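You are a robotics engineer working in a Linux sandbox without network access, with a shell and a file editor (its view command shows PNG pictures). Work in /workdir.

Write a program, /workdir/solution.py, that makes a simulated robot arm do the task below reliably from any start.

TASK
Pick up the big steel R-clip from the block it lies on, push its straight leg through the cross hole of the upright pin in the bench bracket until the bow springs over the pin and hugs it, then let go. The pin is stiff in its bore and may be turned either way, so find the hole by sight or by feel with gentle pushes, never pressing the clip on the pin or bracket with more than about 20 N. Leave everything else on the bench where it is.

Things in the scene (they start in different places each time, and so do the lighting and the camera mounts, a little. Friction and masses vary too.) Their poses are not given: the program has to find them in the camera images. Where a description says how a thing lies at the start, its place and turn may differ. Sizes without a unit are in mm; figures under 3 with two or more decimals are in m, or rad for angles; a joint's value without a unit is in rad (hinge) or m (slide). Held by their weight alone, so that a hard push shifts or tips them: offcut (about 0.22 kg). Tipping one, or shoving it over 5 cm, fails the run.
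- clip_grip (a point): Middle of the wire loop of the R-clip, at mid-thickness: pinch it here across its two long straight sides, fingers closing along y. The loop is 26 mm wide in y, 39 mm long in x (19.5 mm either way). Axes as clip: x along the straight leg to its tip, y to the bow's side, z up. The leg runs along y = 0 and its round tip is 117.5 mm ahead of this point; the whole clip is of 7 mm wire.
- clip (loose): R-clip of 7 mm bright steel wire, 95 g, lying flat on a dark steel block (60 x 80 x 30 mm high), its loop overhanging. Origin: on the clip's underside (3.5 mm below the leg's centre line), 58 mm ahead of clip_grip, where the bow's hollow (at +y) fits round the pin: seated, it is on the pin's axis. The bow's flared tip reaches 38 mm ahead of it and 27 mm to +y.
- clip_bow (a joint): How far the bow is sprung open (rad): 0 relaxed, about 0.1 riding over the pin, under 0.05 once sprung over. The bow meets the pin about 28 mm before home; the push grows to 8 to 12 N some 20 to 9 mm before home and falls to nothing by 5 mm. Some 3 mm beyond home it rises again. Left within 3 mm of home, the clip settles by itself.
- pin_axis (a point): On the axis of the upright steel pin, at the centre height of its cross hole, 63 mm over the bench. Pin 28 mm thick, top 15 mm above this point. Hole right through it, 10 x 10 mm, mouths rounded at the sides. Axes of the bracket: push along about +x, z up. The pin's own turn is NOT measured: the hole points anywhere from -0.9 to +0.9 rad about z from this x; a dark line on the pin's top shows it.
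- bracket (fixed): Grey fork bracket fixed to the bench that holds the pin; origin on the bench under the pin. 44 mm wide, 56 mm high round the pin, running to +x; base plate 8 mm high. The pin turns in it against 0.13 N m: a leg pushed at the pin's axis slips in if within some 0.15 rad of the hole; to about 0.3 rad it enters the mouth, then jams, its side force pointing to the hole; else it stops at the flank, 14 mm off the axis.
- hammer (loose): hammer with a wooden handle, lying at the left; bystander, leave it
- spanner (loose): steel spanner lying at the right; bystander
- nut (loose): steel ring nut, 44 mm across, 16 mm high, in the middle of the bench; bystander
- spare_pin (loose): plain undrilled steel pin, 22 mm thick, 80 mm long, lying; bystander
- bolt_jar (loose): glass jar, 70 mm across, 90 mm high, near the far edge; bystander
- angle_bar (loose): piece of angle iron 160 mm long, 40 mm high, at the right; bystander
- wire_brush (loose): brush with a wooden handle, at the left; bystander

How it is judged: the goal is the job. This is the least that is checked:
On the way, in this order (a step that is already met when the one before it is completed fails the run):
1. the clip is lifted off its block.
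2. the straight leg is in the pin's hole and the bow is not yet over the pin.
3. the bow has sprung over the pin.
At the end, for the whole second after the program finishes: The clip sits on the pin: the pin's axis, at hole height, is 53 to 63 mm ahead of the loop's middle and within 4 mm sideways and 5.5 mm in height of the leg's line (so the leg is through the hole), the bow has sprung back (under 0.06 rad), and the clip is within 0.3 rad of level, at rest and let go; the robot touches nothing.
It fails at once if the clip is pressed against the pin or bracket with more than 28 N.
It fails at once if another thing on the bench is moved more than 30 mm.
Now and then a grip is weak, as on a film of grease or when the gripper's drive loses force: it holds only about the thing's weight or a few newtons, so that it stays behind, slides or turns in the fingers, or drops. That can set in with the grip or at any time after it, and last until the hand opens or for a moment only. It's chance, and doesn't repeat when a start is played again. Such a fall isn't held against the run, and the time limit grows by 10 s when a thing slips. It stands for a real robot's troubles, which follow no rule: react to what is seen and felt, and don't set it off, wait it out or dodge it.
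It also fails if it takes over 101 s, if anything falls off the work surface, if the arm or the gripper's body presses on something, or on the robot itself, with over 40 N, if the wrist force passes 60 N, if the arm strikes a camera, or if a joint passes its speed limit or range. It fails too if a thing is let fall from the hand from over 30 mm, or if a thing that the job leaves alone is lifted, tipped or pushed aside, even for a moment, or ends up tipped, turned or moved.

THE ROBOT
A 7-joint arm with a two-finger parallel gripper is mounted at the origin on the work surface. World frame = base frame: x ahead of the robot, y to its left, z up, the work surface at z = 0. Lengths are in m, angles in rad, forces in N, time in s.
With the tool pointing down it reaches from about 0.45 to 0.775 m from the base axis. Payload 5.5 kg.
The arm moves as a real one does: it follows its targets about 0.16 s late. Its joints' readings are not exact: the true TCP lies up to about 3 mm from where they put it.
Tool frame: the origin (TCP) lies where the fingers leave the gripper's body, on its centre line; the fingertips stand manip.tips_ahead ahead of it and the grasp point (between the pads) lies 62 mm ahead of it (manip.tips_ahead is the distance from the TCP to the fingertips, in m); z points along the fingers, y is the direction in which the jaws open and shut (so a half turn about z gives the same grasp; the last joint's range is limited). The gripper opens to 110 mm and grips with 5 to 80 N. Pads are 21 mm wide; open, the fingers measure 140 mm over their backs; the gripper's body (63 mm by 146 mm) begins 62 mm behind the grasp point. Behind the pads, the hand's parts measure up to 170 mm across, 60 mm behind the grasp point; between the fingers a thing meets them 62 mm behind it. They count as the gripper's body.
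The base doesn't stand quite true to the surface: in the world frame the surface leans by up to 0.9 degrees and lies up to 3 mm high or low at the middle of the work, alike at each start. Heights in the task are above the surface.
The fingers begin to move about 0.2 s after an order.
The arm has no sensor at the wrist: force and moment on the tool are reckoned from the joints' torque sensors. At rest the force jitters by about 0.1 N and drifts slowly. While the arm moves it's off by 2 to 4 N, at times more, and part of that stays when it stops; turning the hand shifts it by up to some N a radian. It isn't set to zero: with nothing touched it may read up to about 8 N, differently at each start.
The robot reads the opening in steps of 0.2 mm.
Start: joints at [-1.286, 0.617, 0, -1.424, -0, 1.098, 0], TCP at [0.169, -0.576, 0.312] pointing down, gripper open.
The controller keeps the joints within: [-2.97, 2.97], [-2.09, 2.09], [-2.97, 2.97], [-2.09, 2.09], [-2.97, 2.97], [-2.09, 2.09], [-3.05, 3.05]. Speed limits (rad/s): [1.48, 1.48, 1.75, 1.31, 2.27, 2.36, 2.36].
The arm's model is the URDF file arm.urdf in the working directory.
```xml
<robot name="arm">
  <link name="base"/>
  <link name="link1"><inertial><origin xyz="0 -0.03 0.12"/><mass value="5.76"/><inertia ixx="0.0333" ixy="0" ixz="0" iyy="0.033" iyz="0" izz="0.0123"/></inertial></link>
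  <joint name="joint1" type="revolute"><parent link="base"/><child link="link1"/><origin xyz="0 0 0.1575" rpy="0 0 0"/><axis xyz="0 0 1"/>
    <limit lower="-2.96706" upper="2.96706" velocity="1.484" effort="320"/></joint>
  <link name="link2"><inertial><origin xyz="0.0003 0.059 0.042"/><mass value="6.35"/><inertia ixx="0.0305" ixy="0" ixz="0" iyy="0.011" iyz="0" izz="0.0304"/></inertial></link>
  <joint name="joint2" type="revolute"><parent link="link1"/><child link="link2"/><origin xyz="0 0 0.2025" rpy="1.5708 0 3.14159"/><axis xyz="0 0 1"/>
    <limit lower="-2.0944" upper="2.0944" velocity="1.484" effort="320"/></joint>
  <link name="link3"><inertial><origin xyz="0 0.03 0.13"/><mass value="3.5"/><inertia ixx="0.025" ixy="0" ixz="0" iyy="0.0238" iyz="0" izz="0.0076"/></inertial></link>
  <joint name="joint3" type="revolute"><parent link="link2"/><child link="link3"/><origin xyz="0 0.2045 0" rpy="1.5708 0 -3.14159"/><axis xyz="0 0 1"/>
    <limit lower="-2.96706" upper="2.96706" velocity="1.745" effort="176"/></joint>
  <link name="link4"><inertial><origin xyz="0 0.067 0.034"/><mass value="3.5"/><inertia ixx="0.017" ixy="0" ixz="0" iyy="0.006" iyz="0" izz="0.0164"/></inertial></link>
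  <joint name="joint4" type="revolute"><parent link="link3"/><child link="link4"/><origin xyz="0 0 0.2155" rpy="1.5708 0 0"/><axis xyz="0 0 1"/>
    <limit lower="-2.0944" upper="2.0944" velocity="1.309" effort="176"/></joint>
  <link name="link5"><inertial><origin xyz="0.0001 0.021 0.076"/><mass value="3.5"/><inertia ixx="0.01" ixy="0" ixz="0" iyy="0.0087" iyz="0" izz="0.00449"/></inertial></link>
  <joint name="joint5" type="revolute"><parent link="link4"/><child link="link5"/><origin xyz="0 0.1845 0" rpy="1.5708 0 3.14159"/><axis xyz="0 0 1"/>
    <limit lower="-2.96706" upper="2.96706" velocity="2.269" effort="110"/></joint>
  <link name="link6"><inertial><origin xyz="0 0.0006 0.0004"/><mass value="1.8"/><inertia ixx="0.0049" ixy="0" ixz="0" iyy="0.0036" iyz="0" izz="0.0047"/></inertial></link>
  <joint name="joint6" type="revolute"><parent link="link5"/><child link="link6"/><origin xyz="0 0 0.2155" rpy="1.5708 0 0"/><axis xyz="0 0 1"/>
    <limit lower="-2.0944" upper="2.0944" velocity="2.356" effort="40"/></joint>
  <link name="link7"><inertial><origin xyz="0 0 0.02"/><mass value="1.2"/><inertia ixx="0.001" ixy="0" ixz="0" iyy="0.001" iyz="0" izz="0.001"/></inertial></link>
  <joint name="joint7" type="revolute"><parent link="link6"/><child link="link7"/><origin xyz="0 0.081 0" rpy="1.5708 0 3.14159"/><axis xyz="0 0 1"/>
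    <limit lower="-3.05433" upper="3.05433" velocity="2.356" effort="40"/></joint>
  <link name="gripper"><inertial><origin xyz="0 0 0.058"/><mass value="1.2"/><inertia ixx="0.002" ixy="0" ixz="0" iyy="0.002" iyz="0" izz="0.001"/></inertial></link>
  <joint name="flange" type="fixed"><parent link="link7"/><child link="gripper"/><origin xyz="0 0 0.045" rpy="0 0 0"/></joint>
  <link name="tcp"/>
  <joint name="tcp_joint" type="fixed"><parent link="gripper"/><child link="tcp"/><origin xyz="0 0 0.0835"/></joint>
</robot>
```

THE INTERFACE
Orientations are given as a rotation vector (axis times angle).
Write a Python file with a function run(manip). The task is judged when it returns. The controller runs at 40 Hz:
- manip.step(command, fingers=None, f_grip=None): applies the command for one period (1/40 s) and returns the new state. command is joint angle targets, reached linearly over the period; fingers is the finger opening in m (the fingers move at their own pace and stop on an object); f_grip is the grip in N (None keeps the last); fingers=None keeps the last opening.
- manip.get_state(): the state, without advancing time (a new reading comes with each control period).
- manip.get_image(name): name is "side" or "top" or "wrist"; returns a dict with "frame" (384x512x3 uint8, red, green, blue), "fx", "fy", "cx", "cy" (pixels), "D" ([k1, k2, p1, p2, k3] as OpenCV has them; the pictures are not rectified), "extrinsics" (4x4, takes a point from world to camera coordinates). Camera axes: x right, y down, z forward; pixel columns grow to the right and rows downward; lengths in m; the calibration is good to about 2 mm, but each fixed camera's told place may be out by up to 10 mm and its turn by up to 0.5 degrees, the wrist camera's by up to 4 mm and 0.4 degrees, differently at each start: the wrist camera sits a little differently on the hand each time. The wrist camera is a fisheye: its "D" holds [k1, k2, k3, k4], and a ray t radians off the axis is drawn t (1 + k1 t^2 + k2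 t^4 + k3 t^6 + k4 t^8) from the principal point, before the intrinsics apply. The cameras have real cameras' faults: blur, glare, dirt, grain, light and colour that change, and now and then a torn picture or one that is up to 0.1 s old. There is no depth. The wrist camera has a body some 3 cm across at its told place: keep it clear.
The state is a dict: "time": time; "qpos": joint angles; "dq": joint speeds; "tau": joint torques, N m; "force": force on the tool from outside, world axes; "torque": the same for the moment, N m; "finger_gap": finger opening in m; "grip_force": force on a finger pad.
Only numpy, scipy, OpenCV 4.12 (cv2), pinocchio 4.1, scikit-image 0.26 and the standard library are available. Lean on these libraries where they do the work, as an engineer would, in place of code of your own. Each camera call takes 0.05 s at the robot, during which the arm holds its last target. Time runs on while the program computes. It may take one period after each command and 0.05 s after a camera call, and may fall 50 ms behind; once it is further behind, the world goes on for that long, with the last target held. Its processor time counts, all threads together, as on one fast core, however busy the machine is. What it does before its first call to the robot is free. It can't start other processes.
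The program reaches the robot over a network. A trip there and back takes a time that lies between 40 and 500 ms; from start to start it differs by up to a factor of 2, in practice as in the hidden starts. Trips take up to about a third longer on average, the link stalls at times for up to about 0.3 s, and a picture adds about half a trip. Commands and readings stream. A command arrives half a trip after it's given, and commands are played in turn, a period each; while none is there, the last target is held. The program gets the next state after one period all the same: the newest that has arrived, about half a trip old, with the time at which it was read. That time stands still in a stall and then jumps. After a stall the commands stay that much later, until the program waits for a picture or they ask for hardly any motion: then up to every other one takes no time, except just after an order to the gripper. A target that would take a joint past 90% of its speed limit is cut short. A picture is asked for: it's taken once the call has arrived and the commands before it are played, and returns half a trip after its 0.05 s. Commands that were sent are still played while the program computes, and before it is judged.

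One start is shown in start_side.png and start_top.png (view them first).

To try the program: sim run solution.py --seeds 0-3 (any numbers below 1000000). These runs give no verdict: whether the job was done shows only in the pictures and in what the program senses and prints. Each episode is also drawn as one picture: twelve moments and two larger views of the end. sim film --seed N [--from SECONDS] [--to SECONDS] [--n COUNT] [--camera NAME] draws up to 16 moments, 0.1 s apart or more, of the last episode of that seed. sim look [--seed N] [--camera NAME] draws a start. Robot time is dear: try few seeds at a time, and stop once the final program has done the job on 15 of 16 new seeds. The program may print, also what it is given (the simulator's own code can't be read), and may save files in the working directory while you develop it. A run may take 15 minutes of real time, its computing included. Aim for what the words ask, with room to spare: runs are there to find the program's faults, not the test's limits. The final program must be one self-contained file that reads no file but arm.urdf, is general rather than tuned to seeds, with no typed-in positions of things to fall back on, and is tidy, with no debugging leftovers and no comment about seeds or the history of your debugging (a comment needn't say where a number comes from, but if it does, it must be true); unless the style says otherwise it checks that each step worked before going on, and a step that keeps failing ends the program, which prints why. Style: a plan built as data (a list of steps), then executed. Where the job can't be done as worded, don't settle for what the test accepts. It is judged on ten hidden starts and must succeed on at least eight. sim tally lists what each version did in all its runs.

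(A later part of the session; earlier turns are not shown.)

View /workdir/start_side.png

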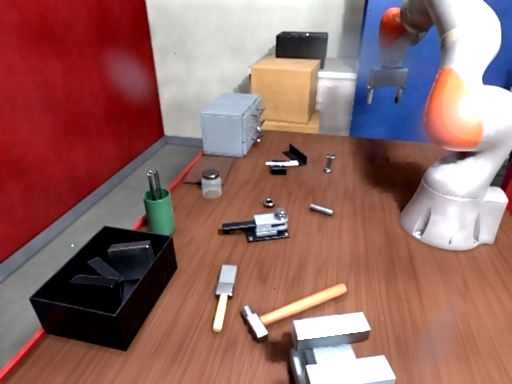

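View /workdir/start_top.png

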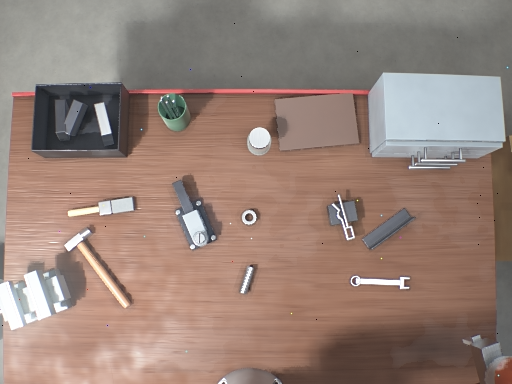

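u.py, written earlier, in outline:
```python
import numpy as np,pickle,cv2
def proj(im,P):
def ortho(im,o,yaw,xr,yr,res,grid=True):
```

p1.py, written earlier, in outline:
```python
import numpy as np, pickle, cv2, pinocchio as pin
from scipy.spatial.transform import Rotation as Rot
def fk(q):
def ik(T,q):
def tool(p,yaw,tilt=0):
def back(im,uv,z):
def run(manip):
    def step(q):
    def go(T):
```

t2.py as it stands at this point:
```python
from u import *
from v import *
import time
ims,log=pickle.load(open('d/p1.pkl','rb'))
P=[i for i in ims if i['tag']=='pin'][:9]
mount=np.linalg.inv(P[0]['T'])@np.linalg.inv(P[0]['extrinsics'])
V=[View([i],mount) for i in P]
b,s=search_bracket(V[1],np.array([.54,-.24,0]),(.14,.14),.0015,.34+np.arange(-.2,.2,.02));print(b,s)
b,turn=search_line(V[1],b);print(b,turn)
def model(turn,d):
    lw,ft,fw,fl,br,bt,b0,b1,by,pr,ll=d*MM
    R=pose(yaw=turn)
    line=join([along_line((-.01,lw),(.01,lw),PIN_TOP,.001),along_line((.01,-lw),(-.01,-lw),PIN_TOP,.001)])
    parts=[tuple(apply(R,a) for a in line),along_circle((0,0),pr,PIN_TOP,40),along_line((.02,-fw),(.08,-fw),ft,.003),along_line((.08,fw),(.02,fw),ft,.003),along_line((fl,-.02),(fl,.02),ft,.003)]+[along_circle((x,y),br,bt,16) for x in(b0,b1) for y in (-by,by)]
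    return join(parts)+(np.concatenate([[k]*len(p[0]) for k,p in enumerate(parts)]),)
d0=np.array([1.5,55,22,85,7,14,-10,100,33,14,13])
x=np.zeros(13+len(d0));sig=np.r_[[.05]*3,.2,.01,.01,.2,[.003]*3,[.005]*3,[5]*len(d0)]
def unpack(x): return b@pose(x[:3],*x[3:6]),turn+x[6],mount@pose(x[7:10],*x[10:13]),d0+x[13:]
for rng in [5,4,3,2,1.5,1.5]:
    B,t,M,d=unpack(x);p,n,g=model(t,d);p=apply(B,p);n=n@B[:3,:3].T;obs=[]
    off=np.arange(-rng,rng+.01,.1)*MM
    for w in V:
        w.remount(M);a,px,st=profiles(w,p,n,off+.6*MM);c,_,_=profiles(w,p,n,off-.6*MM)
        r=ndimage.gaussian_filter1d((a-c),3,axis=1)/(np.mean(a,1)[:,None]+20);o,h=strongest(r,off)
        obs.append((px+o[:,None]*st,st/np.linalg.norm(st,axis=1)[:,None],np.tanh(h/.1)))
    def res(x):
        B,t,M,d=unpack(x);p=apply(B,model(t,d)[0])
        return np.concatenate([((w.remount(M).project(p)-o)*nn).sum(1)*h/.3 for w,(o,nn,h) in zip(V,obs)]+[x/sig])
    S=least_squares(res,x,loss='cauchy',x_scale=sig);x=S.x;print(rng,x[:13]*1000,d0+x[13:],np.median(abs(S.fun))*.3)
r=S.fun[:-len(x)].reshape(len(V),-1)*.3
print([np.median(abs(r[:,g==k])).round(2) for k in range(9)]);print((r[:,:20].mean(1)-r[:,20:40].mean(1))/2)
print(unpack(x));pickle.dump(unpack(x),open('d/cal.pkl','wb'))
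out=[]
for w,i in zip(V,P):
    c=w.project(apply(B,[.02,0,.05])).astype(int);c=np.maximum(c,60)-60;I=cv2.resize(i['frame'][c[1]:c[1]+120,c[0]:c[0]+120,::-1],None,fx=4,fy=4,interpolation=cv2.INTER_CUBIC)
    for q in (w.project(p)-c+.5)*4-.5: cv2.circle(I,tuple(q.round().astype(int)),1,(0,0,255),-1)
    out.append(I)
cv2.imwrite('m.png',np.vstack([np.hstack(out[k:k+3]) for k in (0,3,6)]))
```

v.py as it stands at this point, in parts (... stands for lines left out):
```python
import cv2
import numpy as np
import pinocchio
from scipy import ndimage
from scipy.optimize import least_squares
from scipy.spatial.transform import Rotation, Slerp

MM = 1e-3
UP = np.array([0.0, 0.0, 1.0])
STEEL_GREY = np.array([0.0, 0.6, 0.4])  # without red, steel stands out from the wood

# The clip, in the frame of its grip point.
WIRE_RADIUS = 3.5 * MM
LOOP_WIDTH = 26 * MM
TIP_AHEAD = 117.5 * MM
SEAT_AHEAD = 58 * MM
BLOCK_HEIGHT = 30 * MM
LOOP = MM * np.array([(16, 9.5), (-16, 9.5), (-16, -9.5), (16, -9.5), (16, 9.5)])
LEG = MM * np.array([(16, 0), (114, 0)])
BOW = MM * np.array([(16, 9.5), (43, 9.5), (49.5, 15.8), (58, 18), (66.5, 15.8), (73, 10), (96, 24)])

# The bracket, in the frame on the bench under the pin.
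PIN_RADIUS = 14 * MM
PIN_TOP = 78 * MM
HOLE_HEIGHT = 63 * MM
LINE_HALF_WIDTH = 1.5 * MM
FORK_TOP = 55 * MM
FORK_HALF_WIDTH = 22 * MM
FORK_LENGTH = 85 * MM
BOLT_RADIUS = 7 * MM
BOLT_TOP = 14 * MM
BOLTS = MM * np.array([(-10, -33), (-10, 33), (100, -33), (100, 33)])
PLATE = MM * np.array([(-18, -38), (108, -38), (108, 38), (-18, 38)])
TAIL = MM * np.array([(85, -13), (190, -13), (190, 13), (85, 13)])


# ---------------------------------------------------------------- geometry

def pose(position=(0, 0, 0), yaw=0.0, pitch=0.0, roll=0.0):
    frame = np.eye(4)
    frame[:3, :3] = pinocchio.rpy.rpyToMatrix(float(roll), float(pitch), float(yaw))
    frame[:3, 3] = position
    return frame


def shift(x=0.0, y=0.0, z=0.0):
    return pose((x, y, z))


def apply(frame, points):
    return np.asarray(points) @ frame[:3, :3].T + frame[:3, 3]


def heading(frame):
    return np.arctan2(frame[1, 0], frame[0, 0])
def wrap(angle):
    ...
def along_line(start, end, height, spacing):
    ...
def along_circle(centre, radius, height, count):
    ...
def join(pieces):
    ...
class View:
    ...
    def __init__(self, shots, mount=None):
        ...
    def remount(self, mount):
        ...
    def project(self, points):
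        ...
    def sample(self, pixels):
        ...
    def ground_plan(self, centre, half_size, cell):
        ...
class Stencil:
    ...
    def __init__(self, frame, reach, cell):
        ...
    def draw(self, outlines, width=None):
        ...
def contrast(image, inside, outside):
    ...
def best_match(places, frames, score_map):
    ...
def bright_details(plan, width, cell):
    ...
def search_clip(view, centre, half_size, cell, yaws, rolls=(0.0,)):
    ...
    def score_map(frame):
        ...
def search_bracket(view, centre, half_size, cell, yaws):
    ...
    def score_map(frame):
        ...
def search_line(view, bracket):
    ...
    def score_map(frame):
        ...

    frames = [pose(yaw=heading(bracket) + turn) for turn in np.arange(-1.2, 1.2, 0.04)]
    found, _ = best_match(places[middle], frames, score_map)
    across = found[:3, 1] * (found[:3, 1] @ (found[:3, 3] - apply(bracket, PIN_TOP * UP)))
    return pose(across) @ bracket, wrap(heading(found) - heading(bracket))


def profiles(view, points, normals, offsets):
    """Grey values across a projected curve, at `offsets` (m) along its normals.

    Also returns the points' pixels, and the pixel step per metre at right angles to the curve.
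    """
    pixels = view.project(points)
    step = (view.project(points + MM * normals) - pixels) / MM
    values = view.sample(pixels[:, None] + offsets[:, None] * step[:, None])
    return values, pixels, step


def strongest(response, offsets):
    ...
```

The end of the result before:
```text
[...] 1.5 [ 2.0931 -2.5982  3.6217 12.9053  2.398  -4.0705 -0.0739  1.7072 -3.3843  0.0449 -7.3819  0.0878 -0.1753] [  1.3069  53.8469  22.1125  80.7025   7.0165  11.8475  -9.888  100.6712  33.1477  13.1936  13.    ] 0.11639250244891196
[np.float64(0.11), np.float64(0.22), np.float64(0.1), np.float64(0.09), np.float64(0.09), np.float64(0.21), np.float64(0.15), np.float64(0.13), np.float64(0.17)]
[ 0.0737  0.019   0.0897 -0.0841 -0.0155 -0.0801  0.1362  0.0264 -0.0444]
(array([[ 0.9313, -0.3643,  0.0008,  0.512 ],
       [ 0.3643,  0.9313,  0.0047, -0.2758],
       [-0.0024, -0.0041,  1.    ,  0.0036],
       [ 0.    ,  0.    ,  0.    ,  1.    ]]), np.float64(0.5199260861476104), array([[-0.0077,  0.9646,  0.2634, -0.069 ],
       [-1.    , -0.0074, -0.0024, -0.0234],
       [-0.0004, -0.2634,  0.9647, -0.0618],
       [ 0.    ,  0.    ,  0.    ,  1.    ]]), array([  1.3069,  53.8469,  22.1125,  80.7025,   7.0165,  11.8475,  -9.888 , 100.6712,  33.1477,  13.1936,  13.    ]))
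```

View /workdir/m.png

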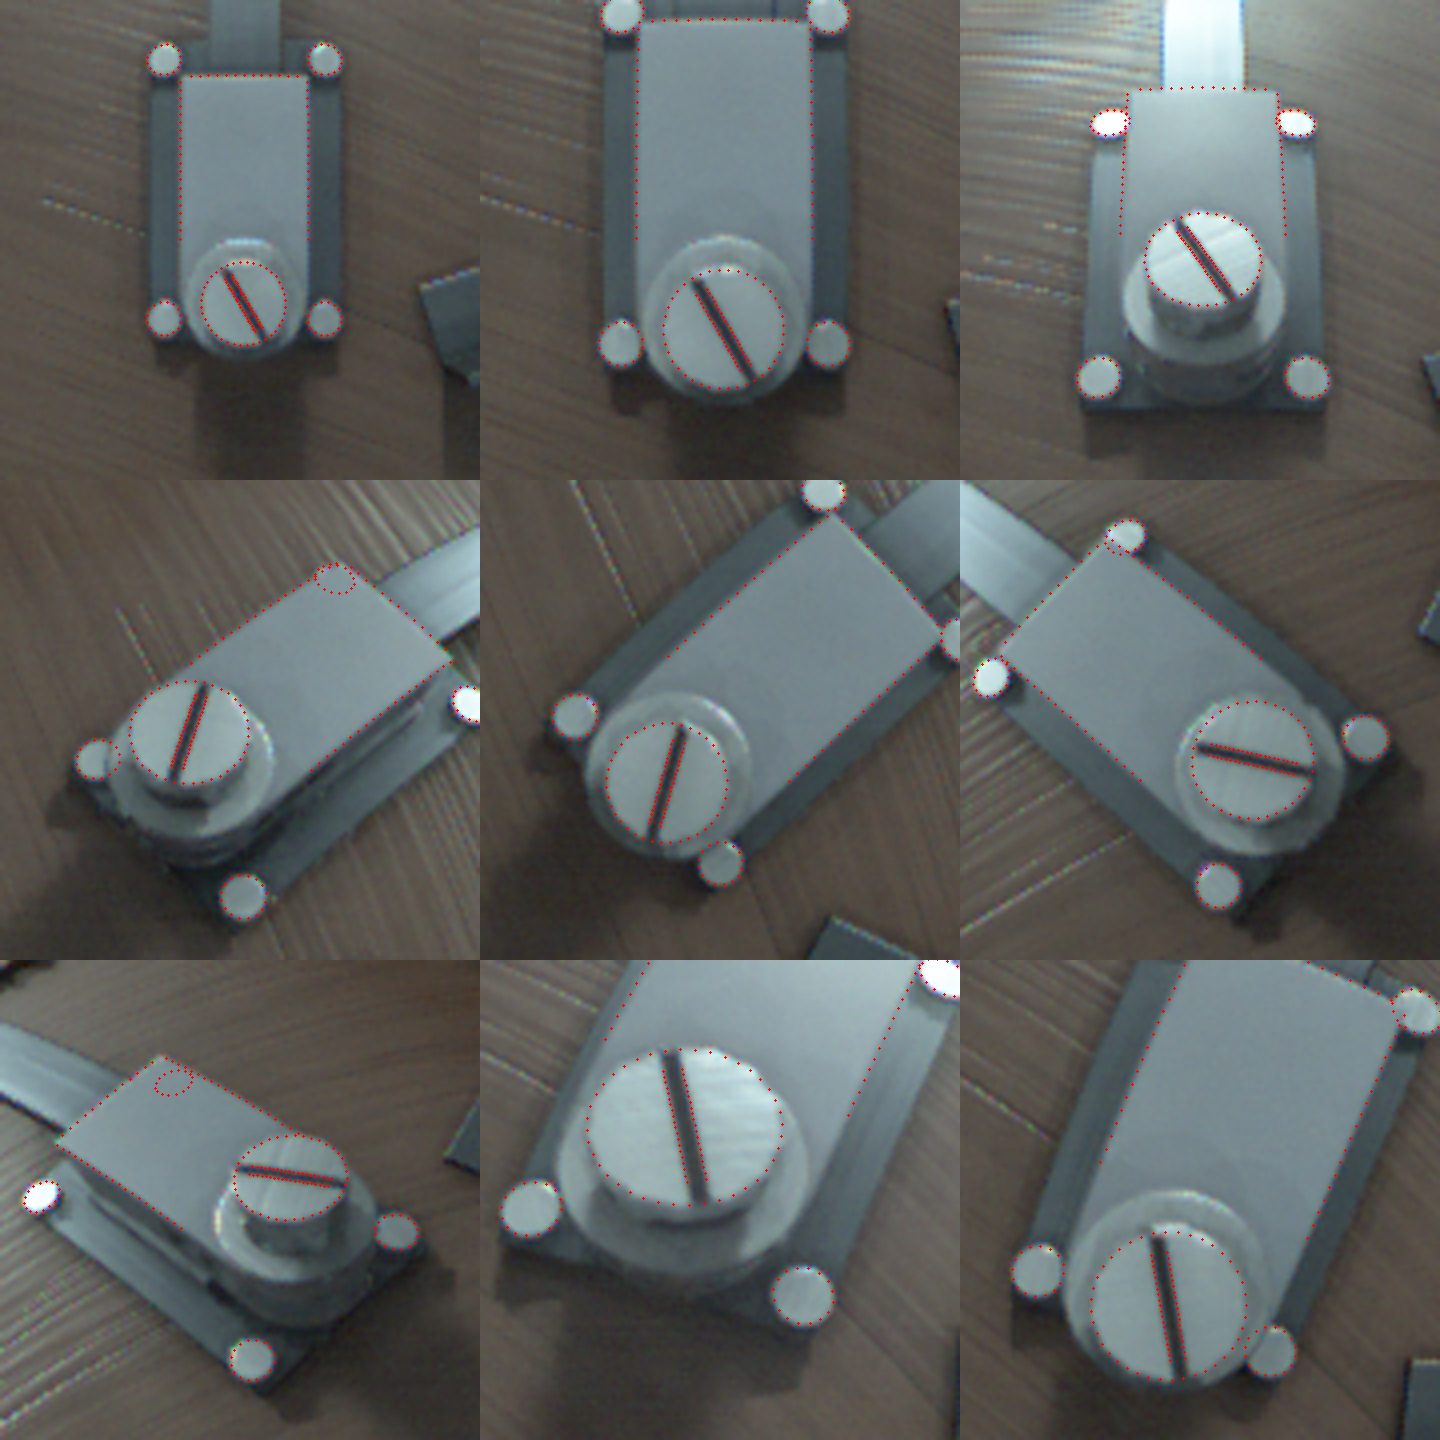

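```bash
cd /workdir; sed -e 's/^def unpack(x): return/def unpack(x):\n  for w in V: w.lens=dict(w.lens,fx=170.4*(1+x[-1]*.002),fy=170.48*(1+x[-1]*.002))\n  return/' -e "s#d/cal.pkl#d/cal2.pkl#" t2.py > t2b.py; python t2b.py | grep '^1.5'
cat > t3.py <<'E'
from u import *
from v import *
ims,log=pickle.load(open('d/p1.pkl','rb'))
P=[i for i in ims if i['tag']=='clip']
mount=np.linalg.inv(P[0]['T'])@np.linalg.inv(P[0]['extrinsics']);M=pickle.load(open('d/cal.pkl','rb'))[2]
VV=[View([i],mount).remount(M) for i in P]
b,s=search_clip(VV[1],np.array([.49,.29,.036]),(.12,.12),.001,.16+np.arange(-.2,.2,.02));print(b,s)
N=[8,3,3,3,3,8]
def model(d):
    bow=BOW+np.r_[0,0,d[:12]].reshape(-1,2)*MM;parts=[]
    for a,c in zip(LOOP,LOOP[1:]):
        e=(c-a)/np.linalg.norm(c-a);parts.append(along_line(a+e*.005,c-e*.005,0,.002))
    parts.pop();parts.append(along_line((.022,0),(.113,0),0,.002))
    for a,c,n in zip(bow,bow[1:],N): parts.append(along_line(a,c,0,np.linalg.norm(a-c)/n))
    return join(parts)
def fit(V,b,sig,d0,mode):
  x=np.zeros(18);un=lambda x:(b@pose(x[:3],*x[3:6]),d0+x[6:])
  for rng in [4,3,2,2]:
    B,d=un(x);p,n=model(d);p=apply(B,p);n=n@B[:3,:3].T;obs=[];off=np.arange(-rng-8,rng+8.01,.1)*MM
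    for w in V:
        a,px,st=profiles(w,p,n,off);a=np.log(a+20)
        if mode==0: r=-ndimage.gaussian_filter1d(a-a.mean(1)[:,None],28,axis=1,order=2)*28**2*2
        else:
            g=ndimage.gaussian_filter1d(a,8,axis=1,order=1)*20;r=np.sqrt(np.roll(g,30,1).clip(0)*(-np.roll(g,-30,1)).clip(0))
        o,h=strongest(r[:,80:-80],off[80:-80]);obs.append((px+o[:,None]*st,st/np.linalg.norm(st,axis=1)[:,None],np.tanh(h/.15)))
    def res(x):
        B,d=un(x);p=apply(B,model(d)[0])
        return np.concatenate([((w.project(p)-o)*nn).sum(1)*h/.5 for w,(o,nn,h) in zip(V,obs)]+[x/sig])
    S=least_squares(res,x,loss='cauchy',x_scale=sig);x=S.x
  print(x[:6]*1000,np.median(abs(S.fun)).round(2)*.5,np.mean([o[2] for o in obs]).round(2));return un(x)
for mode in (0,1):
  B,d=fit(VV,b,np.r_[[.02]*3,.2,.05,.05,[2]*12],np.zeros(12),mode);print(B,(BOW*1000+np.r_[0,0,d].reshape(-1,2)).ravel())
  for w in VV: fit([w],B,np.r_[[.02]*3,.2,.2,.01,[1e-3]*12],d,mode)
out=[];p=apply(B,model(d)[0])
for w,i in zip(VV[1:],P[1:]):
    c=w.project(apply(B,[.05,0,0])).astype(int);c=np.maximum(c,100)-100;I=cv2.resize(i['frame'][c[1]:c[1]+200,c[0]+30:c[0]+170,::-1],None,fx=3,fy=3,interpolation=cv2.INTER_CUBIC)
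    for q in (w.project(np.vstack([p,apply(B,[.1175,0,0])]))-c-[30,0]+.5)*3-.5: cv2.circle(I,tuple(q.round().astype(int)),1,(0,0,255),-1)
    out.append(I)
cv2.imwrite('m.png',np.vstack([np.hstack(out[k:k+3]) for k in (0,3)]))
E
python t3.py
```

View /workdir/m.png

```text
1.5 [ 1.9903 -2.6021  3.6711 12.6744  4.0514 -4.4299  0.4256  1.6744 -3.1831 -0.4248 -7.2837  0.1927  0.989 ] [  1.3078  53.8669  22.1216  80.7548   7.0228  11.7309  -9.7895 100.7881  33.1538  13.1986  14.3476] 0.117215520095695
1.5 [ 2.0588 -2.5966  3.7094 12.6775  3.1547 -4.3977  0.3968  1.675  -3.239  -0.2556 -7.2569  0.1595  0.6624] [  1.308   53.7851  22.1268  80.7286   7.022   11.7568  -9.848  100.7102  33.1453  13.193   13.8282] 0.11486509870313125
[[ 0.9838 -0.179   0.      0.4518]
 [ 0.179   0.9838  0.      0.2722]
 [ 0.      0.      1.      0.036 ]
 [ 0.      0.      0.      1.    ]] 0.8239927887916565
[ 1.104  -0.2342  0.0948 -6.0913 15.3698 84.6665] 0.225 0.99
[[ 0.9848 -0.1711  0.0297  0.4529]
 [ 0.173   0.9816 -0.0806  0.2722]
 [-0.0154  0.0846  0.9963  0.0361]
 [ 0.      0.      0.      1.    ]] [16.      9.5    43.1175 11.1082 50.2294 16.8385 58.2272 18.3488 66.4516 15.6949 71.2017 11.5223 96.5017 25.3032]
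[ 0.8503  0.4676  0.8859 -3.1002 47.255  -0.3208] 0.075 1.0
[ 0.1316  0.1367 -0.2319  0.0511  8.0444 -0.3124] 0.095 1.0
[ 0.5989 -0.0004  1.5451 -1.015  41.9212 -0.2241] 0.11 1.0
[ 1.1337  0.1065  1.0032  3.4827 43.6324 -0.8802] 0.095 1.0
[  0.446    1.3185   4.065  -18.1837  65.5118  -3.3152] 0.085 1.0
[-0.8177 -0.3324 -0.2317  1.41    0.1401 -0.267 ] 0.11 0.99
[-0.6451 -0.3535  0.3061  1.9002  5.1885 -0.7943] 0.135 0.98
[  0.2231   0.0048  -2.4013  -7.2673 -26.8006  30.7748] 0.265 0.93
[[ 0.9848 -0.1726 -0.0211  0.452 ]
 [ 0.1718  0.9845 -0.0349  0.2723]
 [ 0.0268  0.0308  0.9992  0.0336]
 [ 0.      0.      0.      1.    ]] [16.      9.5    43.2496 11.1726 51.1372 17.0278 57.7925 18.0663 67.655  15.4691 70.9461 11.3786 98.0997 25.909 ]
[ 0.8705  0.2195  1.0212  0.7237 36.548  -0.1667] 0.14 0.95
[ -0.3334   0.1682  -1.2103  -1.4166 -15.0372   0.1806] 0.12 0.96
[-0.1299 -0.3513  0.3573  3.6962 -3.3008 -0.6841] 0.21 0.94
[ 1.0105  0.2113  1.692   2.8156 52.9611 -1.8595] 0.17 0.97
[ 0.5962  0.3868  2.4962 -5.8578 51.3412 -0.4104] 0.155 0.96
[-1.541  -0.313   0.7806  2.4315 46.1643  0.1763] 0.21 0.94
[-1.2415 -0.2374  1.7125  3.1017 49.0476  0.4575] 0.265 0.91
```

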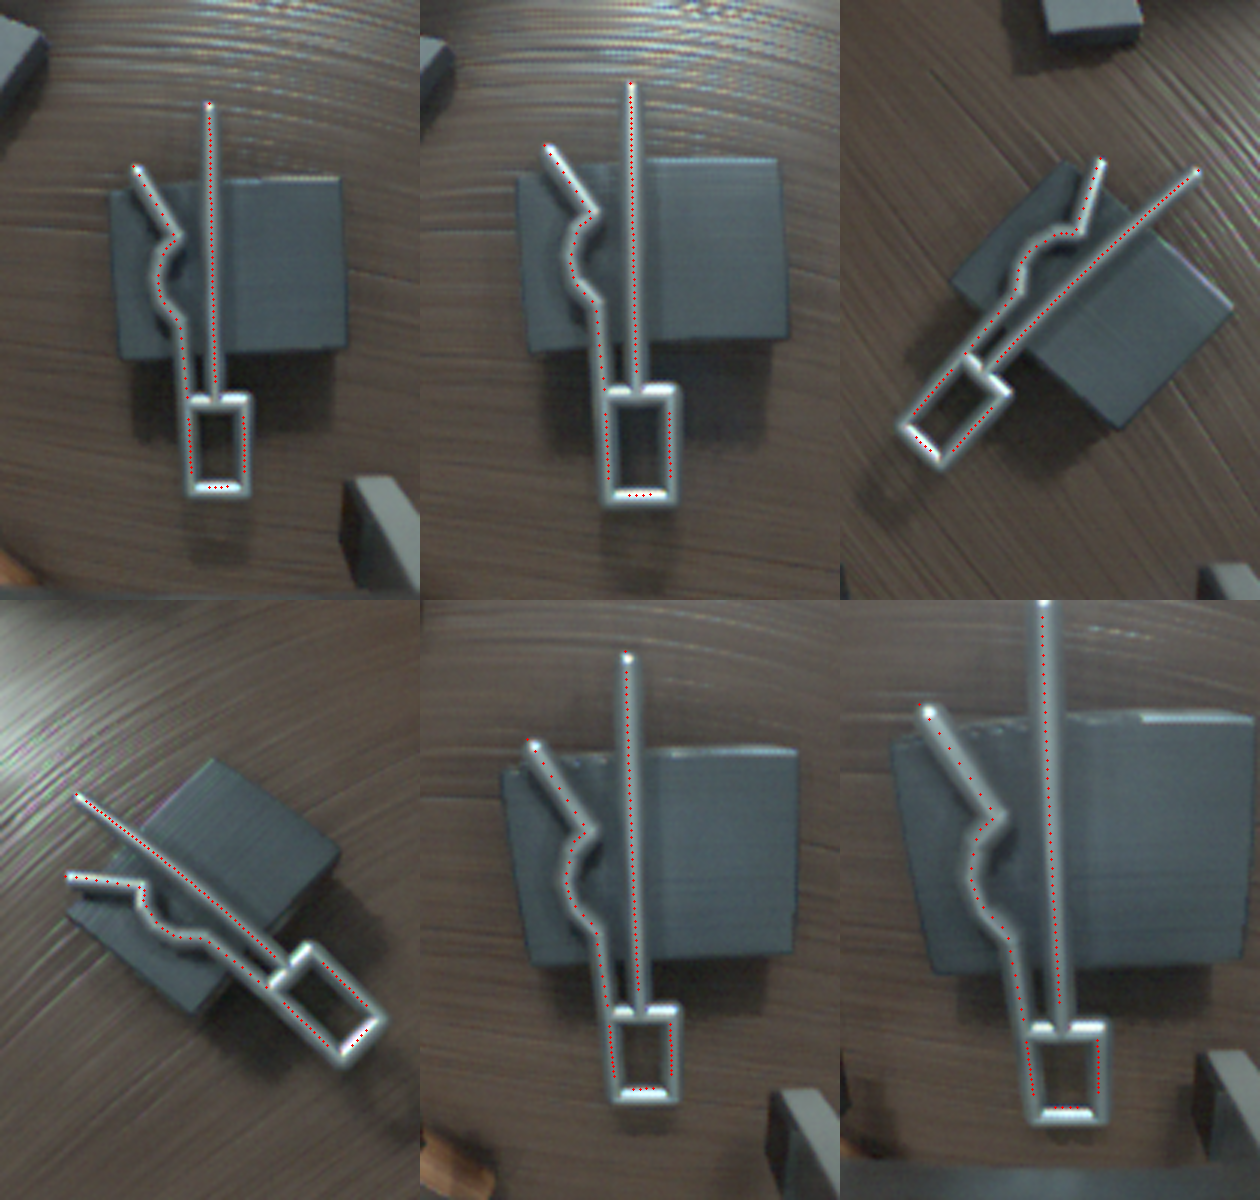

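```bash
cd /workdir; python - <<'E'
s=open('v.py').read()
s=s.replace("(43, 9.5), (49.5, 15.8), (58, 18), (66.5, 15.8), (73, 10), (96, 24)","(43.5, 11), (50.5, 16.7), (58, 18.2), (66, 16), (71.5, 11.2), (95, 24.4)")
s=s.replace("LINE_HALF_WIDTH = 1.5","PIN_FACE_RADIUS = 13.1 * MM\nLINE_HALF_WIDTH = 1.3").replace("FORK_TOP = 55","FORK_TOP = 54").replace("FORK_LENGTH = 85","FORK_LENGTH = 80.3").replace("BOLT_TOP = 14","BOLT_TOP = 12")
s='\n'.join(l for l in s.split('\n') if not l.startswith(('PLATE','TAIL')))
s=s[:s.index('def profiles')]
open('a.py','w').write(s)
E
cat > b.py <<'E'
def trace(view, points, normals, reach, width, order):
    """Looks across a curve for a rising edge (order 1) or a bright ridge (order 2).

    Returns the pixels found, the direction searched in the picture, and a weight from 0 to 1.
    """
    spacing = 0.1 * MM
    margin = int(3 * width / spacing)
    count = int(reach / spacing) + margin
    offsets = np.arange(-count, count + 1) * spacing
    pixels = view.project(points)
    step = (view.project(points + MM * normals) - pixels) / MM
    light = np.log(view.sample(pixels[:, None] + offsets[:, None] * step[:, None]) + 20)
    light = np.nan_to_num(light - light.mean(1, keepdims=True))
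    response = ndimage.gaussian_filter1d(light, width / spacing, order=order)[:, margin:-margin]
    response *= -(-width / spacing) ** order
    peak = response.argmax(1)
    weight = np.tanh(response.max(1).clip(0) / 0.04) * (peak > 0) * (peak < response.shape[1] - 1)
    return pixels + offsets[margin + peak, None] * step, step / np.linalg.norm(step, axis=1)[:, None], weight


def fit_curves(views, model, spread, reaches, width, order):
    """Fits `model(change) -> points, normals, mount` to the views.

    `spread` is how far each entry of the change is expected to lie from zero; 0 holds it fixed.
    Returns the change and, for each view and point, whether the picture bears the fit out.
    """
    spread = np.asarray(spread, float)
    expand = np.diag(spread)[:, spread > 0]
    unknowns = np.zeros(expand.shape[1])

    def misses(unknowns):
        points, _, mount = model(expand @ unknowns)
        return ((np.array([view.remount(mount).project(points) for view in views]) - found) * across).sum(-1)

    def residuals(unknowns):
        error = (misses(unknowns) * weight).ravel() / 0.4
        return np.r_[0.5 * np.sign(error) * np.sqrt(np.log1p(error ** 2)), unknowns]

    for reach in reaches:
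        points, normals, mount = model(expand @ unknowns)
        traces = [trace(view.remount(mount), points, normals, reach, width, order) for view in views]
        found, across, weight = map(np.array, zip(*traces))
        unknowns = least_squares(residuals, unknowns, ftol=1e-4, max_nfev=20).x
    return expand @ unknowns, (np.abs(misses(unknowns)) < 1.5) & (weight > 0.3)


LINE_EDGES = join([along_line((-side * 10 * MM, side * LINE_HALF_WIDTH),
                              (side * 10 * MM, side * LINE_HALF_WIDTH), PIN_TOP, MM) for side in (1, -1)])
BRACKET_EDGES = join(
    [along_circle((0, 0), PIN_FACE_RADIUS, PIN_TOP, 30),
     along_line((22 * MM, -FORK_HALF_WIDTH), (FORK_LENGTH, -FORK_HALF_WIDTH), FORK_TOP, 3 * MM),
     along_line((FORK_LENGTH, -FORK_HALF_WIDTH), (FORK_LENGTH, FORK_HALF_WIDTH), FORK_TOP, 3 * MM),
     along_line((FORK_LENGTH, FORK_HALF_WIDTH), (22 * MM, FORK_HALF_WIDTH), FORK_TOP, 3 * MM)]
    + [along_circle(bolt, BOLT_RADIUS, BOLT_TOP, 16) for bolt in BOLTS])
CLIP_WIRE = join([along_line(start, end, 0, 2 * MM)
                  for wire in (LOOP, LEG, BOW) for start, end in zip(wire, wire[1:])])
FREE_WIRE = tuple(part[CLIP_WIRE[0][:, 0] > 22 * MM] for part in CLIP_WIRE)  # clear of the fingers


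def fit_bracket(views, bracket, turn, mount, spread, reaches):
    """Refines the bracket's pose (6 spreads), the pin's turn (1) and the camera's mount (6).

    Also returns the share of edges seen, on the line or on the bracket, whichever is smaller.
    """
    def changed(change):
        return bracket @ nudge(change[:6]), turn + change[6], mount @ nudge(change[7:])

    def model(change):
        frame, angle, camera = changed(change)
        points, normals = join([[apply(pose(yaw=angle), part) for part in LINE_EDGES], BRACKET_EDGES])
        return apply(frame, points), normals @ frame[:3, :3].T, camera

    change, seen = fit_curves(views, model, spread, reaches, 0.5 * MM, 1)
    return *changed(change), min(part.mean() for part in np.split(seen, [len(LINE_EDGES[0])], axis=1))


def fit_clip(views, clip, mount, spread, wire=CLIP_WIRE):
    """Refines the clip's pose. Also returns the share of its wire that is seen there."""
    def model(change):
        frame = clip @ nudge(change)
        return apply(frame, wire[0]), wire[1] @ frame[:3, :3].T, mount

    change, seen = fit_curves(views, model, spread, MM * np.array([4, 3, 2.5]), 2.5 * MM, 2)
    return clip @ nudge(change), seen.mean()


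def wire_score(view, clips):
    """For each candidate pose, how well the picture shows the clip's free wire there (up to 1)."""
    points, normals = (part[::2] for part in FREE_WIRE)
    probes = np.stack([points, points + 5 * MM * normals, points - 5 * MM * normals])
    world = np.einsum("cij,knj->kcni", clips[:, :3, :3], probes) + clips[:, None, :3, 3]
    middle, left, right = np.log(view.sample(view.project(world)) + 20)
    return np.nan_to_num(np.tanh((middle - np.maximum(left, right)) / 0.2)).mean(1)


# ---------------------------------------------------------------- the robot

class StepFailed(Exception):
    """A step did not reach its aim."""


class Slipped(StepFailed):
    """The clip is no longer held as it was gripped."""


class Robot:
    """Kinematics, smooth moves and the wrist camera. Poses are those of the tool."""

    JOINTS = [0, 1, 3, 4, 5, 6]  # the third joint stays put, which keeps the elbow up

    def __init__(self, manip):
        self.manip = manip
        self.model = pinocchio.buildModelFromUrdf("arm.urdf")
        self.data = self.model.createData()
        self.tcp = self.model.getFrameId("tcp")
        self.states = deque([manip.get_state()], maxlen=8)
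        self.joints = np.array(self.state["qpos"])
        self.told_mount = np.linalg.inv(manip.get_image("wrist")["extrinsics"] @ self.target)
        self.mount = self.told_mount

    @property
    def state(self):
        return self.states[-1]

    @property
    def target(self):
        return self.forward(self.joints)

    @property
    def actual(self):
        return self.forward(self.state["qpos"])

    @property
    def stalled(self):
        return self.states[-1]["time"] == self.states[-3]["time"]

    def load(self, count=2):
        """Mean force and moment of the last readings."""
        return np.mean([(state["force"], state["torque"]) for state in list(self.states)[-count:]], axis=0)

    def forward(self, joints):
        pinocchio.framesForwardKinematics(self.model, self.data, np.asarray(joints))
        return self.data.oMf[self.tcp].homogeneous.copy()

    def inverse(self, tool, start=None, margin=0.01):
        """Joint angles for a pose, at least `margin` inside their range, or None."""
        if start is None:
            bearing = np.arctan2(tool[1, 3], tool[0, 3])
            start = [bearing, 0.8, 0, -1.5, 0, 0.85, wrap(bearing - heading(tool) + np.pi)]
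        joints = np.array(start, float)
        for _ in range(30):
            now = self.forward(joints)
            error = np.r_[tool[:3, 3] - now[:3, 3], pinocchio.log3(tool[:3, :3] @ now[:3, :3].T)]
            if np.abs(error).max() < 1e-6:
                return joints if np.all(np.abs(joints) < self.model.upperPositionLimit - margin) else None
            jacobian = pinocchio.computeFrameJacobian(
                self.model, self.data, joints, self.tcp, pinocchio.LOCAL_WORLD_ALIGNED)[:, self.JOINTS]
            change = np.linalg.solve(jacobian.T @ jacobian + 1e-6 * np.eye(6), jacobian.T @ error)
            joints[self.JOINTS] += change / max(1.0, np.abs(change).max() / 0.4)
        return None

    def solve(self, tool, start=None):
        joints = self.inverse(tool, start)
        if joints is None:
            raise StepFailed(f"the hand cannot reach {tool[:3, 3].round(3)}")
        return joints

    def send(self, joints, **gripper):
        self.joints = joints
        self.states.append(self.manip.step(joints, **gripper))

    def servo(self, tool):
        self.send(self.solve(tool, self.joints))

    def wait(self, seconds):
        for _ in range(round(seconds / PERIOD)):
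            self.send(self.joints)

    def settle(self):
        for _ in range(round(1.0 / PERIOD)):
            self.send(self.joints)
            if np.abs(self.state["qpos"] - self.joints).max() < 4e-4:
                break
        self.wait(0.05)

    @staticmethod
    def ease(seconds):
        phase = np.linspace(0, 1, round(max(seconds, 0.35) / PERIOD) + 1)[1:]
        return phase ** 3 * (10 - 15 * phase + 6 * phase ** 2)

    def swing(self, tool, pace=0.6):
        """Moves in joint space, peaking at `pace` of the joints' speed limits."""
        start, span = self.joints, self.solve(tool) - self.joints
        for share in self.ease(max(0.7, 1.875 * np.max(np.abs(span) / self.model.velocityLimit) / pace)):
            self.send(start + share * span)

    def glide(self, tool, speed=0.1):
        """Moves along a straight line at a mean `speed`."""
        start = self.target
        span, turn = tool[:3, 3] - start[:3, 3], pinocchio.log3(start[:3, :3].T @ tool[:3, :3])
        for share in self.ease(0.2 + max(np.linalg.norm(span) / speed, np.linalg.norm(turn) / 0.5)):
            between = pose(start[:3, 3] + share * span)
            between[:3, :3] = start[:3, :3] @ pinocchio.exp3(share * turn)
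            self.servo(between)

    def fingers(self, gap, force=GRIP_FORCE):
        """Orders an opening and waits for the fingers to stop. Returns the opening reached."""
        self.send(self.joints, fingers=gap, f_grip=force)
        ordered = self.state["time"]
        while self.state["time"] < ordered + 2.5:
            self.send(self.joints)
            still = np.ptp([state["finger_gap"] for state in self.states]) < 0.3 * MM
            if still and self.states[0]["time"] > ordered + 0.5 and not self.stalled:
                break
        return self.state["finger_gap"]

    def look(self, count=2):
        self.settle()
        return View([self.manip.get_image("wrist") for _ in range(count)], self.told_mount).remount(self.mount)

    def least_tilt(self, frames, depth=GRIP_DEPTH):
        """The smallest tilt of the hand with which it reaches all the frames."""
        for tilt in sorted(np.arange(-6, 11) * 0.05, key=abs):
            if all(self.inverse(hand_at(frame, tilt, depth), margin=0.04) is not None for frame in frames):
                return tilt
        raise StepFailed(f"no tilt of the hand reaches {frames[0][:3, 3].round(3)}")

    def look_from(self, frame, count=2):
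        self.swing(hand_at(frame, self.least_tilt([frame])))
        return self.look(count)


E
cat > c.py <<'E'
# ---------------------------------------------------------------- the job

class Job:
    def __init__(self, robot):
        self.robot = robot

    @property
    def hole(self):
        return self.bracket @ pose(HOLE_HEIGHT * UP, self.turn)

    def tool_for(self, clip):
        return clip @ np.linalg.inv(self.held)

    def survey(self):
        view = View([self.robot.manip.get_image("top") for _ in range(3)])
        self.bracket, a = search_bracket(view, np.array([.6,0,0]), (.28,.5), 3 * MM, np.arange(-1.3, 1.3, 0.08))
        self.clip, b = search_clip(view, np.array([.6,0,.0335]), (.28,.5), 2.5 * MM, np.arange(-1.6, 1.6, 0.06))
        print(a,b)

    def measure_pin(self):
        robot = self.robot
        def station(yaw, back, height):
            return pose(self.bracket[:3, 3], yaw) @ shift(-back, 0, height)
        bearing = np.arctan2(self.bracket[1, 3], self.bracket[0, 3])
        views = [robot.look_from(station(bearing - 0.9, 0.04, 0.16))]
        self.bracket, score = search_bracket(views[0], apply(self.bracket, (.045,0,0)), (.13,.13), 1.5*MM, heading(self.bracket)+np.arange(-.2,.2,.025))
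        self.bracket, self.turn = search_line(views[0], self.bracket)
        views.append(robot.look_from(station(bearing + 0.9, 0.06, 0.125)))
        views.append(robot.look_from(station(heading(self.hole), 0.13, 0.125)))
        self.bracket, self.turn, robot.mount, seen = fit_bracket(views, self.bracket, self.turn, robot.told_mount,
            [.02,.02,.01,.1,.01,.01,.2]+[.0025]*3+[.004]*3, MM*np.array([5,4,3,2,1.5]))
        print(score, seen, self.bracket[:3,3], self.bracket[:3,2], self.turn, (robot.mount-robot.told_mount)[:3,3])

    def find_clip(self):
        robot = self.robot
        bench = self.bracket
        local = np.linalg.inv(bench) @ self.clip
        clip = bench @ pose((*local[:2,3], .0335), heading(local))
        views=[robot.look_from(clip @ shift(0,0,.1))]
        clip, score = search_clip(views[0], apply(clip,(.049,0,0)), (.12,.12), 1.2*MM, heading(clip)+np.arange(-.2,.2,.025))
        local = np.linalg.inv(bench) @ clip
        clip = bench @ pose((*local[:2,3], .0335), heading(local))
        self.tilt = robot.least_tilt([clip, self.hole @ shift(-.14), self.hole @ shift(-.05), self.hole @ shift(-.12,0,.07)])
        robot.send(robot.joints, fingers=.05)
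        robot.glide(hand_at(clip, self.tilt))
        views.append(robot.look())
        self.clip, seen = fit_clip(views, clip, robot.mount, [.01,.01,.001,.1,0,0])
        print(score, seen, self.tilt, (np.linalg.inv(clip)@self.clip)[:3,3])

    def grasp(self):
        robot = self.robot
        robot.glide(hand_at(self.clip, self.tilt))
        print(robot.fingers(0))
        self.held = np.linalg.inv(hand_at(np.eye(4), self.tilt))
        self.check()

    def check(self):
        view = self.robot.look(1)
        clip = view.hand @ self.held
        c, seen = fit_clip([view], clip, self.robot.mount, [.005,.001,.0005,.01,.05,0], FREE_WIRE)
        d = np.linalg.inv(clip) @ c
        print('  held', d[:3,3]*1000, pinocchio.rpy.matrixToRpy(d[:3,:3]), 'tipy %.2f'%(apply(d,(.114,0,0))[1]*1000), seen.round(2), wire_score(view, np.array([clip,c])), self.robot.state['grip_force'])
        if seen < .5: raise StepFailed('slip')
        return view

    def lift(self):
        self.robot.glide(shift(z=.09) @ self.robot.target)
        self.check()

    def carry(self):
        self.robot.swing(self.tool_for(self.hole @ shift(-.121,0,.06)), .45)
        self.check()

    def gauge(self):
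        robot = self.robot
        z = .0185+.008
        robot.glide(self.tool_for(self.hole @ shift(-.121,0,z)))
        robot.settle(); robot.wait(.15)
        zero = robot.load(6)
        while z > .013:
            m = -(robot.load()-zero)[1] @ self.hole[:3,1]
            if m > .2: break
            z -= .003*PERIOD
            robot.servo(self.tool_for(self.hole @ shift(-.121,0,z)))
        za = (np.linalg.inv(self.hole) @ robot.actual @ self.held)[2,3]
        print('touch', (za-.0185)*1000, (z-.0185)*1000)
        for i in range(40):
            z += .003*PERIOD
            robot.servo(self.tool_for(self.hole @ shift(-.121,0,z)))
        self.held = self.held @ shift(z=.0185-za-.0003)
        robot.glide(self.tool_for(self.hole @ shift(-.138,0,.023)))

    def aim(self):
        robot = self.robot
        robot.glide(self.tool_for(self.hole @ shift(-.138)))
        view = self.check()
        b, t, _, seen = fit_bracket([view], self.bracket, self.turn, robot.mount, [.001,.001,0,.005,0,0,.05]+[0]*6, MM*np.array([2,1.5]))
        print('aim', apply(np.linalg.inv(self.hole)@b, HOLE_HEIGHT*UP)*1000, t-self.turn, seen)
        self.bracket = b

    def thread(self):
        robot = self.robot
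        robot.wait(.15)
        zero = robot.load(6); p = np.array([-.138,0,0])
        while p[0] < -.058:
            f, m = (robot.load()-zero) @ self.hole[:3,:3]
            if np.linalg.norm(f) > (8 if p[0]<-.09 else 17):
                print('blocked',p,f,m); robot.glide(self.tool_for(self.hole @ pose(p-[.004,0,0]))); raise StepFailed('blocked')
            p[0] += PERIOD*(.003 if -.133<p[0]<-.126 else .01)
            robot.servo(self.tool_for(self.hole @ pose(p)))
        self.check()

    def release(self):
        self.robot.fingers(.05)
        self.robot.glide(shift(z=.05) @ self.robot.target)
        view = self.robot.look()
        c, seen = fit_clip([view], self.hole @ shift(-.058), self.robot.mount, [.005,.003,.003,.05,.05,.1])
        print(apply(np.linalg.inv(c), self.hole[:3,3])*1000, seen)

def run(manip):
    cv2.setNumThreads(1)
    job = Job(Robot(manip))
    for n in 'survey measure_pin find_clip grasp lift carry gauge aim thread release'.split():
        print('%.1f'%job.robot.state['time'], n)
        getattr(job,n)()
E
python - <<'E'
s=open('a.py').read()
s=s.replace("import cv2\n","from collections import deque\n\nimport cv2\n",1).replace("from scipy.spatial.transform import Rotation, Slerp\n","")
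s=s.replace("\n\n# ---------------------------------------------------------------- geometry","""
# Handling.
PERIOD = 1 / 40
GRIP_FORCE = 60.0
GRIP_DEPTH = 64 * MM  # from the TCP to the wire


# ---------------------------------------------------------------- geometry""")
s=s.replace("def apply(",'''def nudge(change):
    return pose(change[:3], *change[3:])


def hand_at(frame, tilt, depth=GRIP_DEPTH):
    """The tool pose that pinches a frame's origin from above, with the camera over its +x side."""
    return frame @ pose(pitch=np.pi + tilt) @ shift(z=-depth)


def apply(''')
open('a.py','w').write(s)
E
cat > rec.py <<'E'


_run=run
class _Rec:
    def __init__(s,m): s.m=m;s.tips_ahead=m.tips_ahead;s.log=[];s.ims=[]
    def get_state(s): return s.m.get_state()
    def step(s,q,**k):
        r=s.m.step(q,**k);s.log.append((np.array(q),r,k));return r
    def get_image(s,n):
        i=s.m.get_image(n);s.ims.append(dict(i,name=n,t=s.m.get_state()['time']));return i
def run(manip):
    import pickle,os,traceback
    np.set_printoptions(precision=4,suppress=True,linewidth=160)
    r=_Rec(manip);J=[];init=Job.__init__
    def spy(s,*a): init(s,*a);J.append(s)
    Job.__init__=spy
    try:_run(r)
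    except Exception: print(traceback.format_exc()[-700:])
    finally:
        n='d/r%d.pkl'%(int(r.ims[0]['frame'].astype(int).sum())%100000);print('saved',n)
        pickle.dump((r.ims,r.log,{k:v for k,v in J[0].__dict__.items() if isinstance(v,(np.ndarray,float))}|{'hole':J[0].hole,'mount':J[0].robot.mount,'told':J[0].robot.told_mount}),open(n,'wb'))
E
cat > pl.py <<'E'
from u import *
from p1 import fk
import sys
ims,log,J=pickle.load(open(f'd/r{sys.argv[1]}.pkl','rb'));a,b=map(float,sys.argv[2:4])
L=[l for l in log if a<l[1]['time']<b];H=J['hole'];R=H[:3,:3];Hi=np.linalg.inv(H)
P=np.array([(Hi@fk(l[1]['qpos'])@J['held'])[:3,3] for l in L])*1000;C=np.array([(Hi@fk(l[0])@J['held'])[:3,3] for l in L])*1000
F=np.array([l[1]['force'] for l in L])@R;M=np.array([l[1]['torque'] for l in L])@R
plot([l[1]['time'] for l in L],[('F',F-F[0]),('M',M-M[0]),('x',np.c_[P[:,0],C[:,0]],-145,-50),('y z cy cz',np.c_[P[:,1:],C[:,1:]],-6,30),('grip gap',[(l[1]['grip_force'],l[1]['finger_gap']*1000) for l in L])],H=220)
I=[]
for i in ims:
  if a<i['t']<b and (not I or i['t']-t>.4): t=i['t'];I.append(cv2.putText(i['frame'][:280,100:400,::-1].copy(),'%.1f'%t,(5,15),0,.5,(0,255,255)))
while len(I)%5:I.append(I[0]*0)
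cv2.imwrite('w.png',np.vstack([np.hstack(I[k:k+5]) for k in range(0,len(I),5)]))
E
cat a.py b.py c.py rec.py > dev.py; sim run dev.py --seeds 1-2
```

```text
seed 1: ran (43.01 s, 0.9 s of it while the program computed)
  peaks (forces smoothed over 0.04 s; joint_speed as a share of its limit): {'wrist_N': 8.38, 'joint_speed': 0.6}
  printed:
    0.0 survey
    0.7148775458335876 0.75056391954422
    0.0 measure_pin
    0.58835768699646 0.9138321995464853 [ 0.5122 -0.2757  0.0051] [-0.0028  0.0024  1.    ] 0.5178404697711122 [-0.0031 -0.0009  0.0003]
    8.4 find_clip
    0.8580712080001831 0.9724137931034482 0.0 [0.0006 0.0008 0.    ]
    13.9 grasp
    0.024749999999999998
      held [-0.4388  0.3445 -0.0164] [-0.      0.0125  0.0015] tipy 0.52 1.0 [0.9967 0.997 ] 59.984466433525085
    15.4 lift
      held [-0.114   0.2205  0.0118] [ 0.     -0.0015 -0.0004] tipy 0.18 1.0 [0.986  0.9872] 59.984360486269
    17.0 carry
      held [0.3086 0.7926 0.0391] [ 0.      0.0181 -0.0055] tipy 0.17 1.0 [0.9796 0.9812] 59.984062761068344
    21.0 gauge
    touch -2.462337637641126 -3.1749999999998098
    27.4 aim
      held [ 0.4403  0.3192 -0.0433] [ 0.      0.0261 -0.0021] tipy 0.08 1.0 [0.9976 0.9977] 59.984328746795654
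    aim [-0.3385  0.0851 -0.    ] -0.001950957045957602 0.8231292517006803
    28.2 thread
      held [-2.8614  0.1643  0.0339] [-0.      0.0044  0.0022] tipy 0.42 0.66 [0.3695 0.4632] 59.98617812991142
    39.2 release
    [55.351  -1.1248 -2.1307] 0.7862068965517242
    saved d/r63771.pkl
seed 2: ran (31.55 s, 0.87 s of it while the program computed)
  peaks (forces smoothed over 0.04 s; joint_speed as a share of its limit): {'wrist_N': 13.55, 'joint_speed': 0.6}
  printed:
    0.0 survey
    0.6998314261436462 0.8682347536087036
    0.0 measure_pin
    0.6901683807373047 0.4083333333333333 [0.656  0.0959 0.004 ] [ 0.0029 -0.0033  1.    ] 0.29391595602722265 [0.0016 0.0008 0.0002]
    10.1 find_clip
    0.9035801887512207 0.9758620689655172 0.0 [0.0004 0.0004 0.0006]
    14.1 grasp
    0.024749999999999998
      held [-0.2742 -0.109  -0.0587] [-0.      0.0105  0.0043] tipy 0.38 0.99 [0.9981 0.9982] 59.99962931033224
    15.6 lift
      held [-0.3585  0.1648 -0.0222] [0.     0.0026 0.0017] tipy 0.36 0.99 [0.9916 0.9929] 59.99952030368149
    17.4 carry
      held [ 1.0274 -0.6034 -0.1428] [ 0.     -0.      0.0111] tipy 0.66 1.0 [0.9519 0.9632] 59.99937341082841
    19.2 gauge
    touch -3.6254566780396758 -4.449999999999817
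    26.1 aim
      held [ 1.0576 -1.2093 -0.253 ] [0.     0.0305 0.0152] tipy 0.52 1.0 [0.9762 0.9877] 59.999622660689056
    aim [-0.1711  0.4368 -0.    ] -0.002340850083658641 0.025
    27.0 thread
    blocked [-0.1273  0.      0.    ] [-8.3449  0.1344  0.    ] [-0.0677  1.6213 -0.0053]
    Traceback (most recent call last):
      File "/workdir/dev.py", line 601, in run
        try:_run(r)
            ~~~~^^^
      File "/workdir/dev.py", line 584, in run
        getattr(job,n)()
        ~~~~~~~~~~~~~~^^
      File "/workdir/dev.py", line 567, in thread
        print('blocked',p,f,m); robot.glide(self.tool_for(self.hole @ pose(p-[.004,0,0]))); raise StepFailed('blocked')
                                                                                            ^^^^^^^^^^^^^^^^^^^^^^^^^^^
    program.StepFailed: blocked
    
    saved d/r21326.pkl
seed 1 drawn, picture: /workdir/pics/film_4_1.png
seed 2 drawn, picture: /workdir/pics/film_4_2.png
2 run
```

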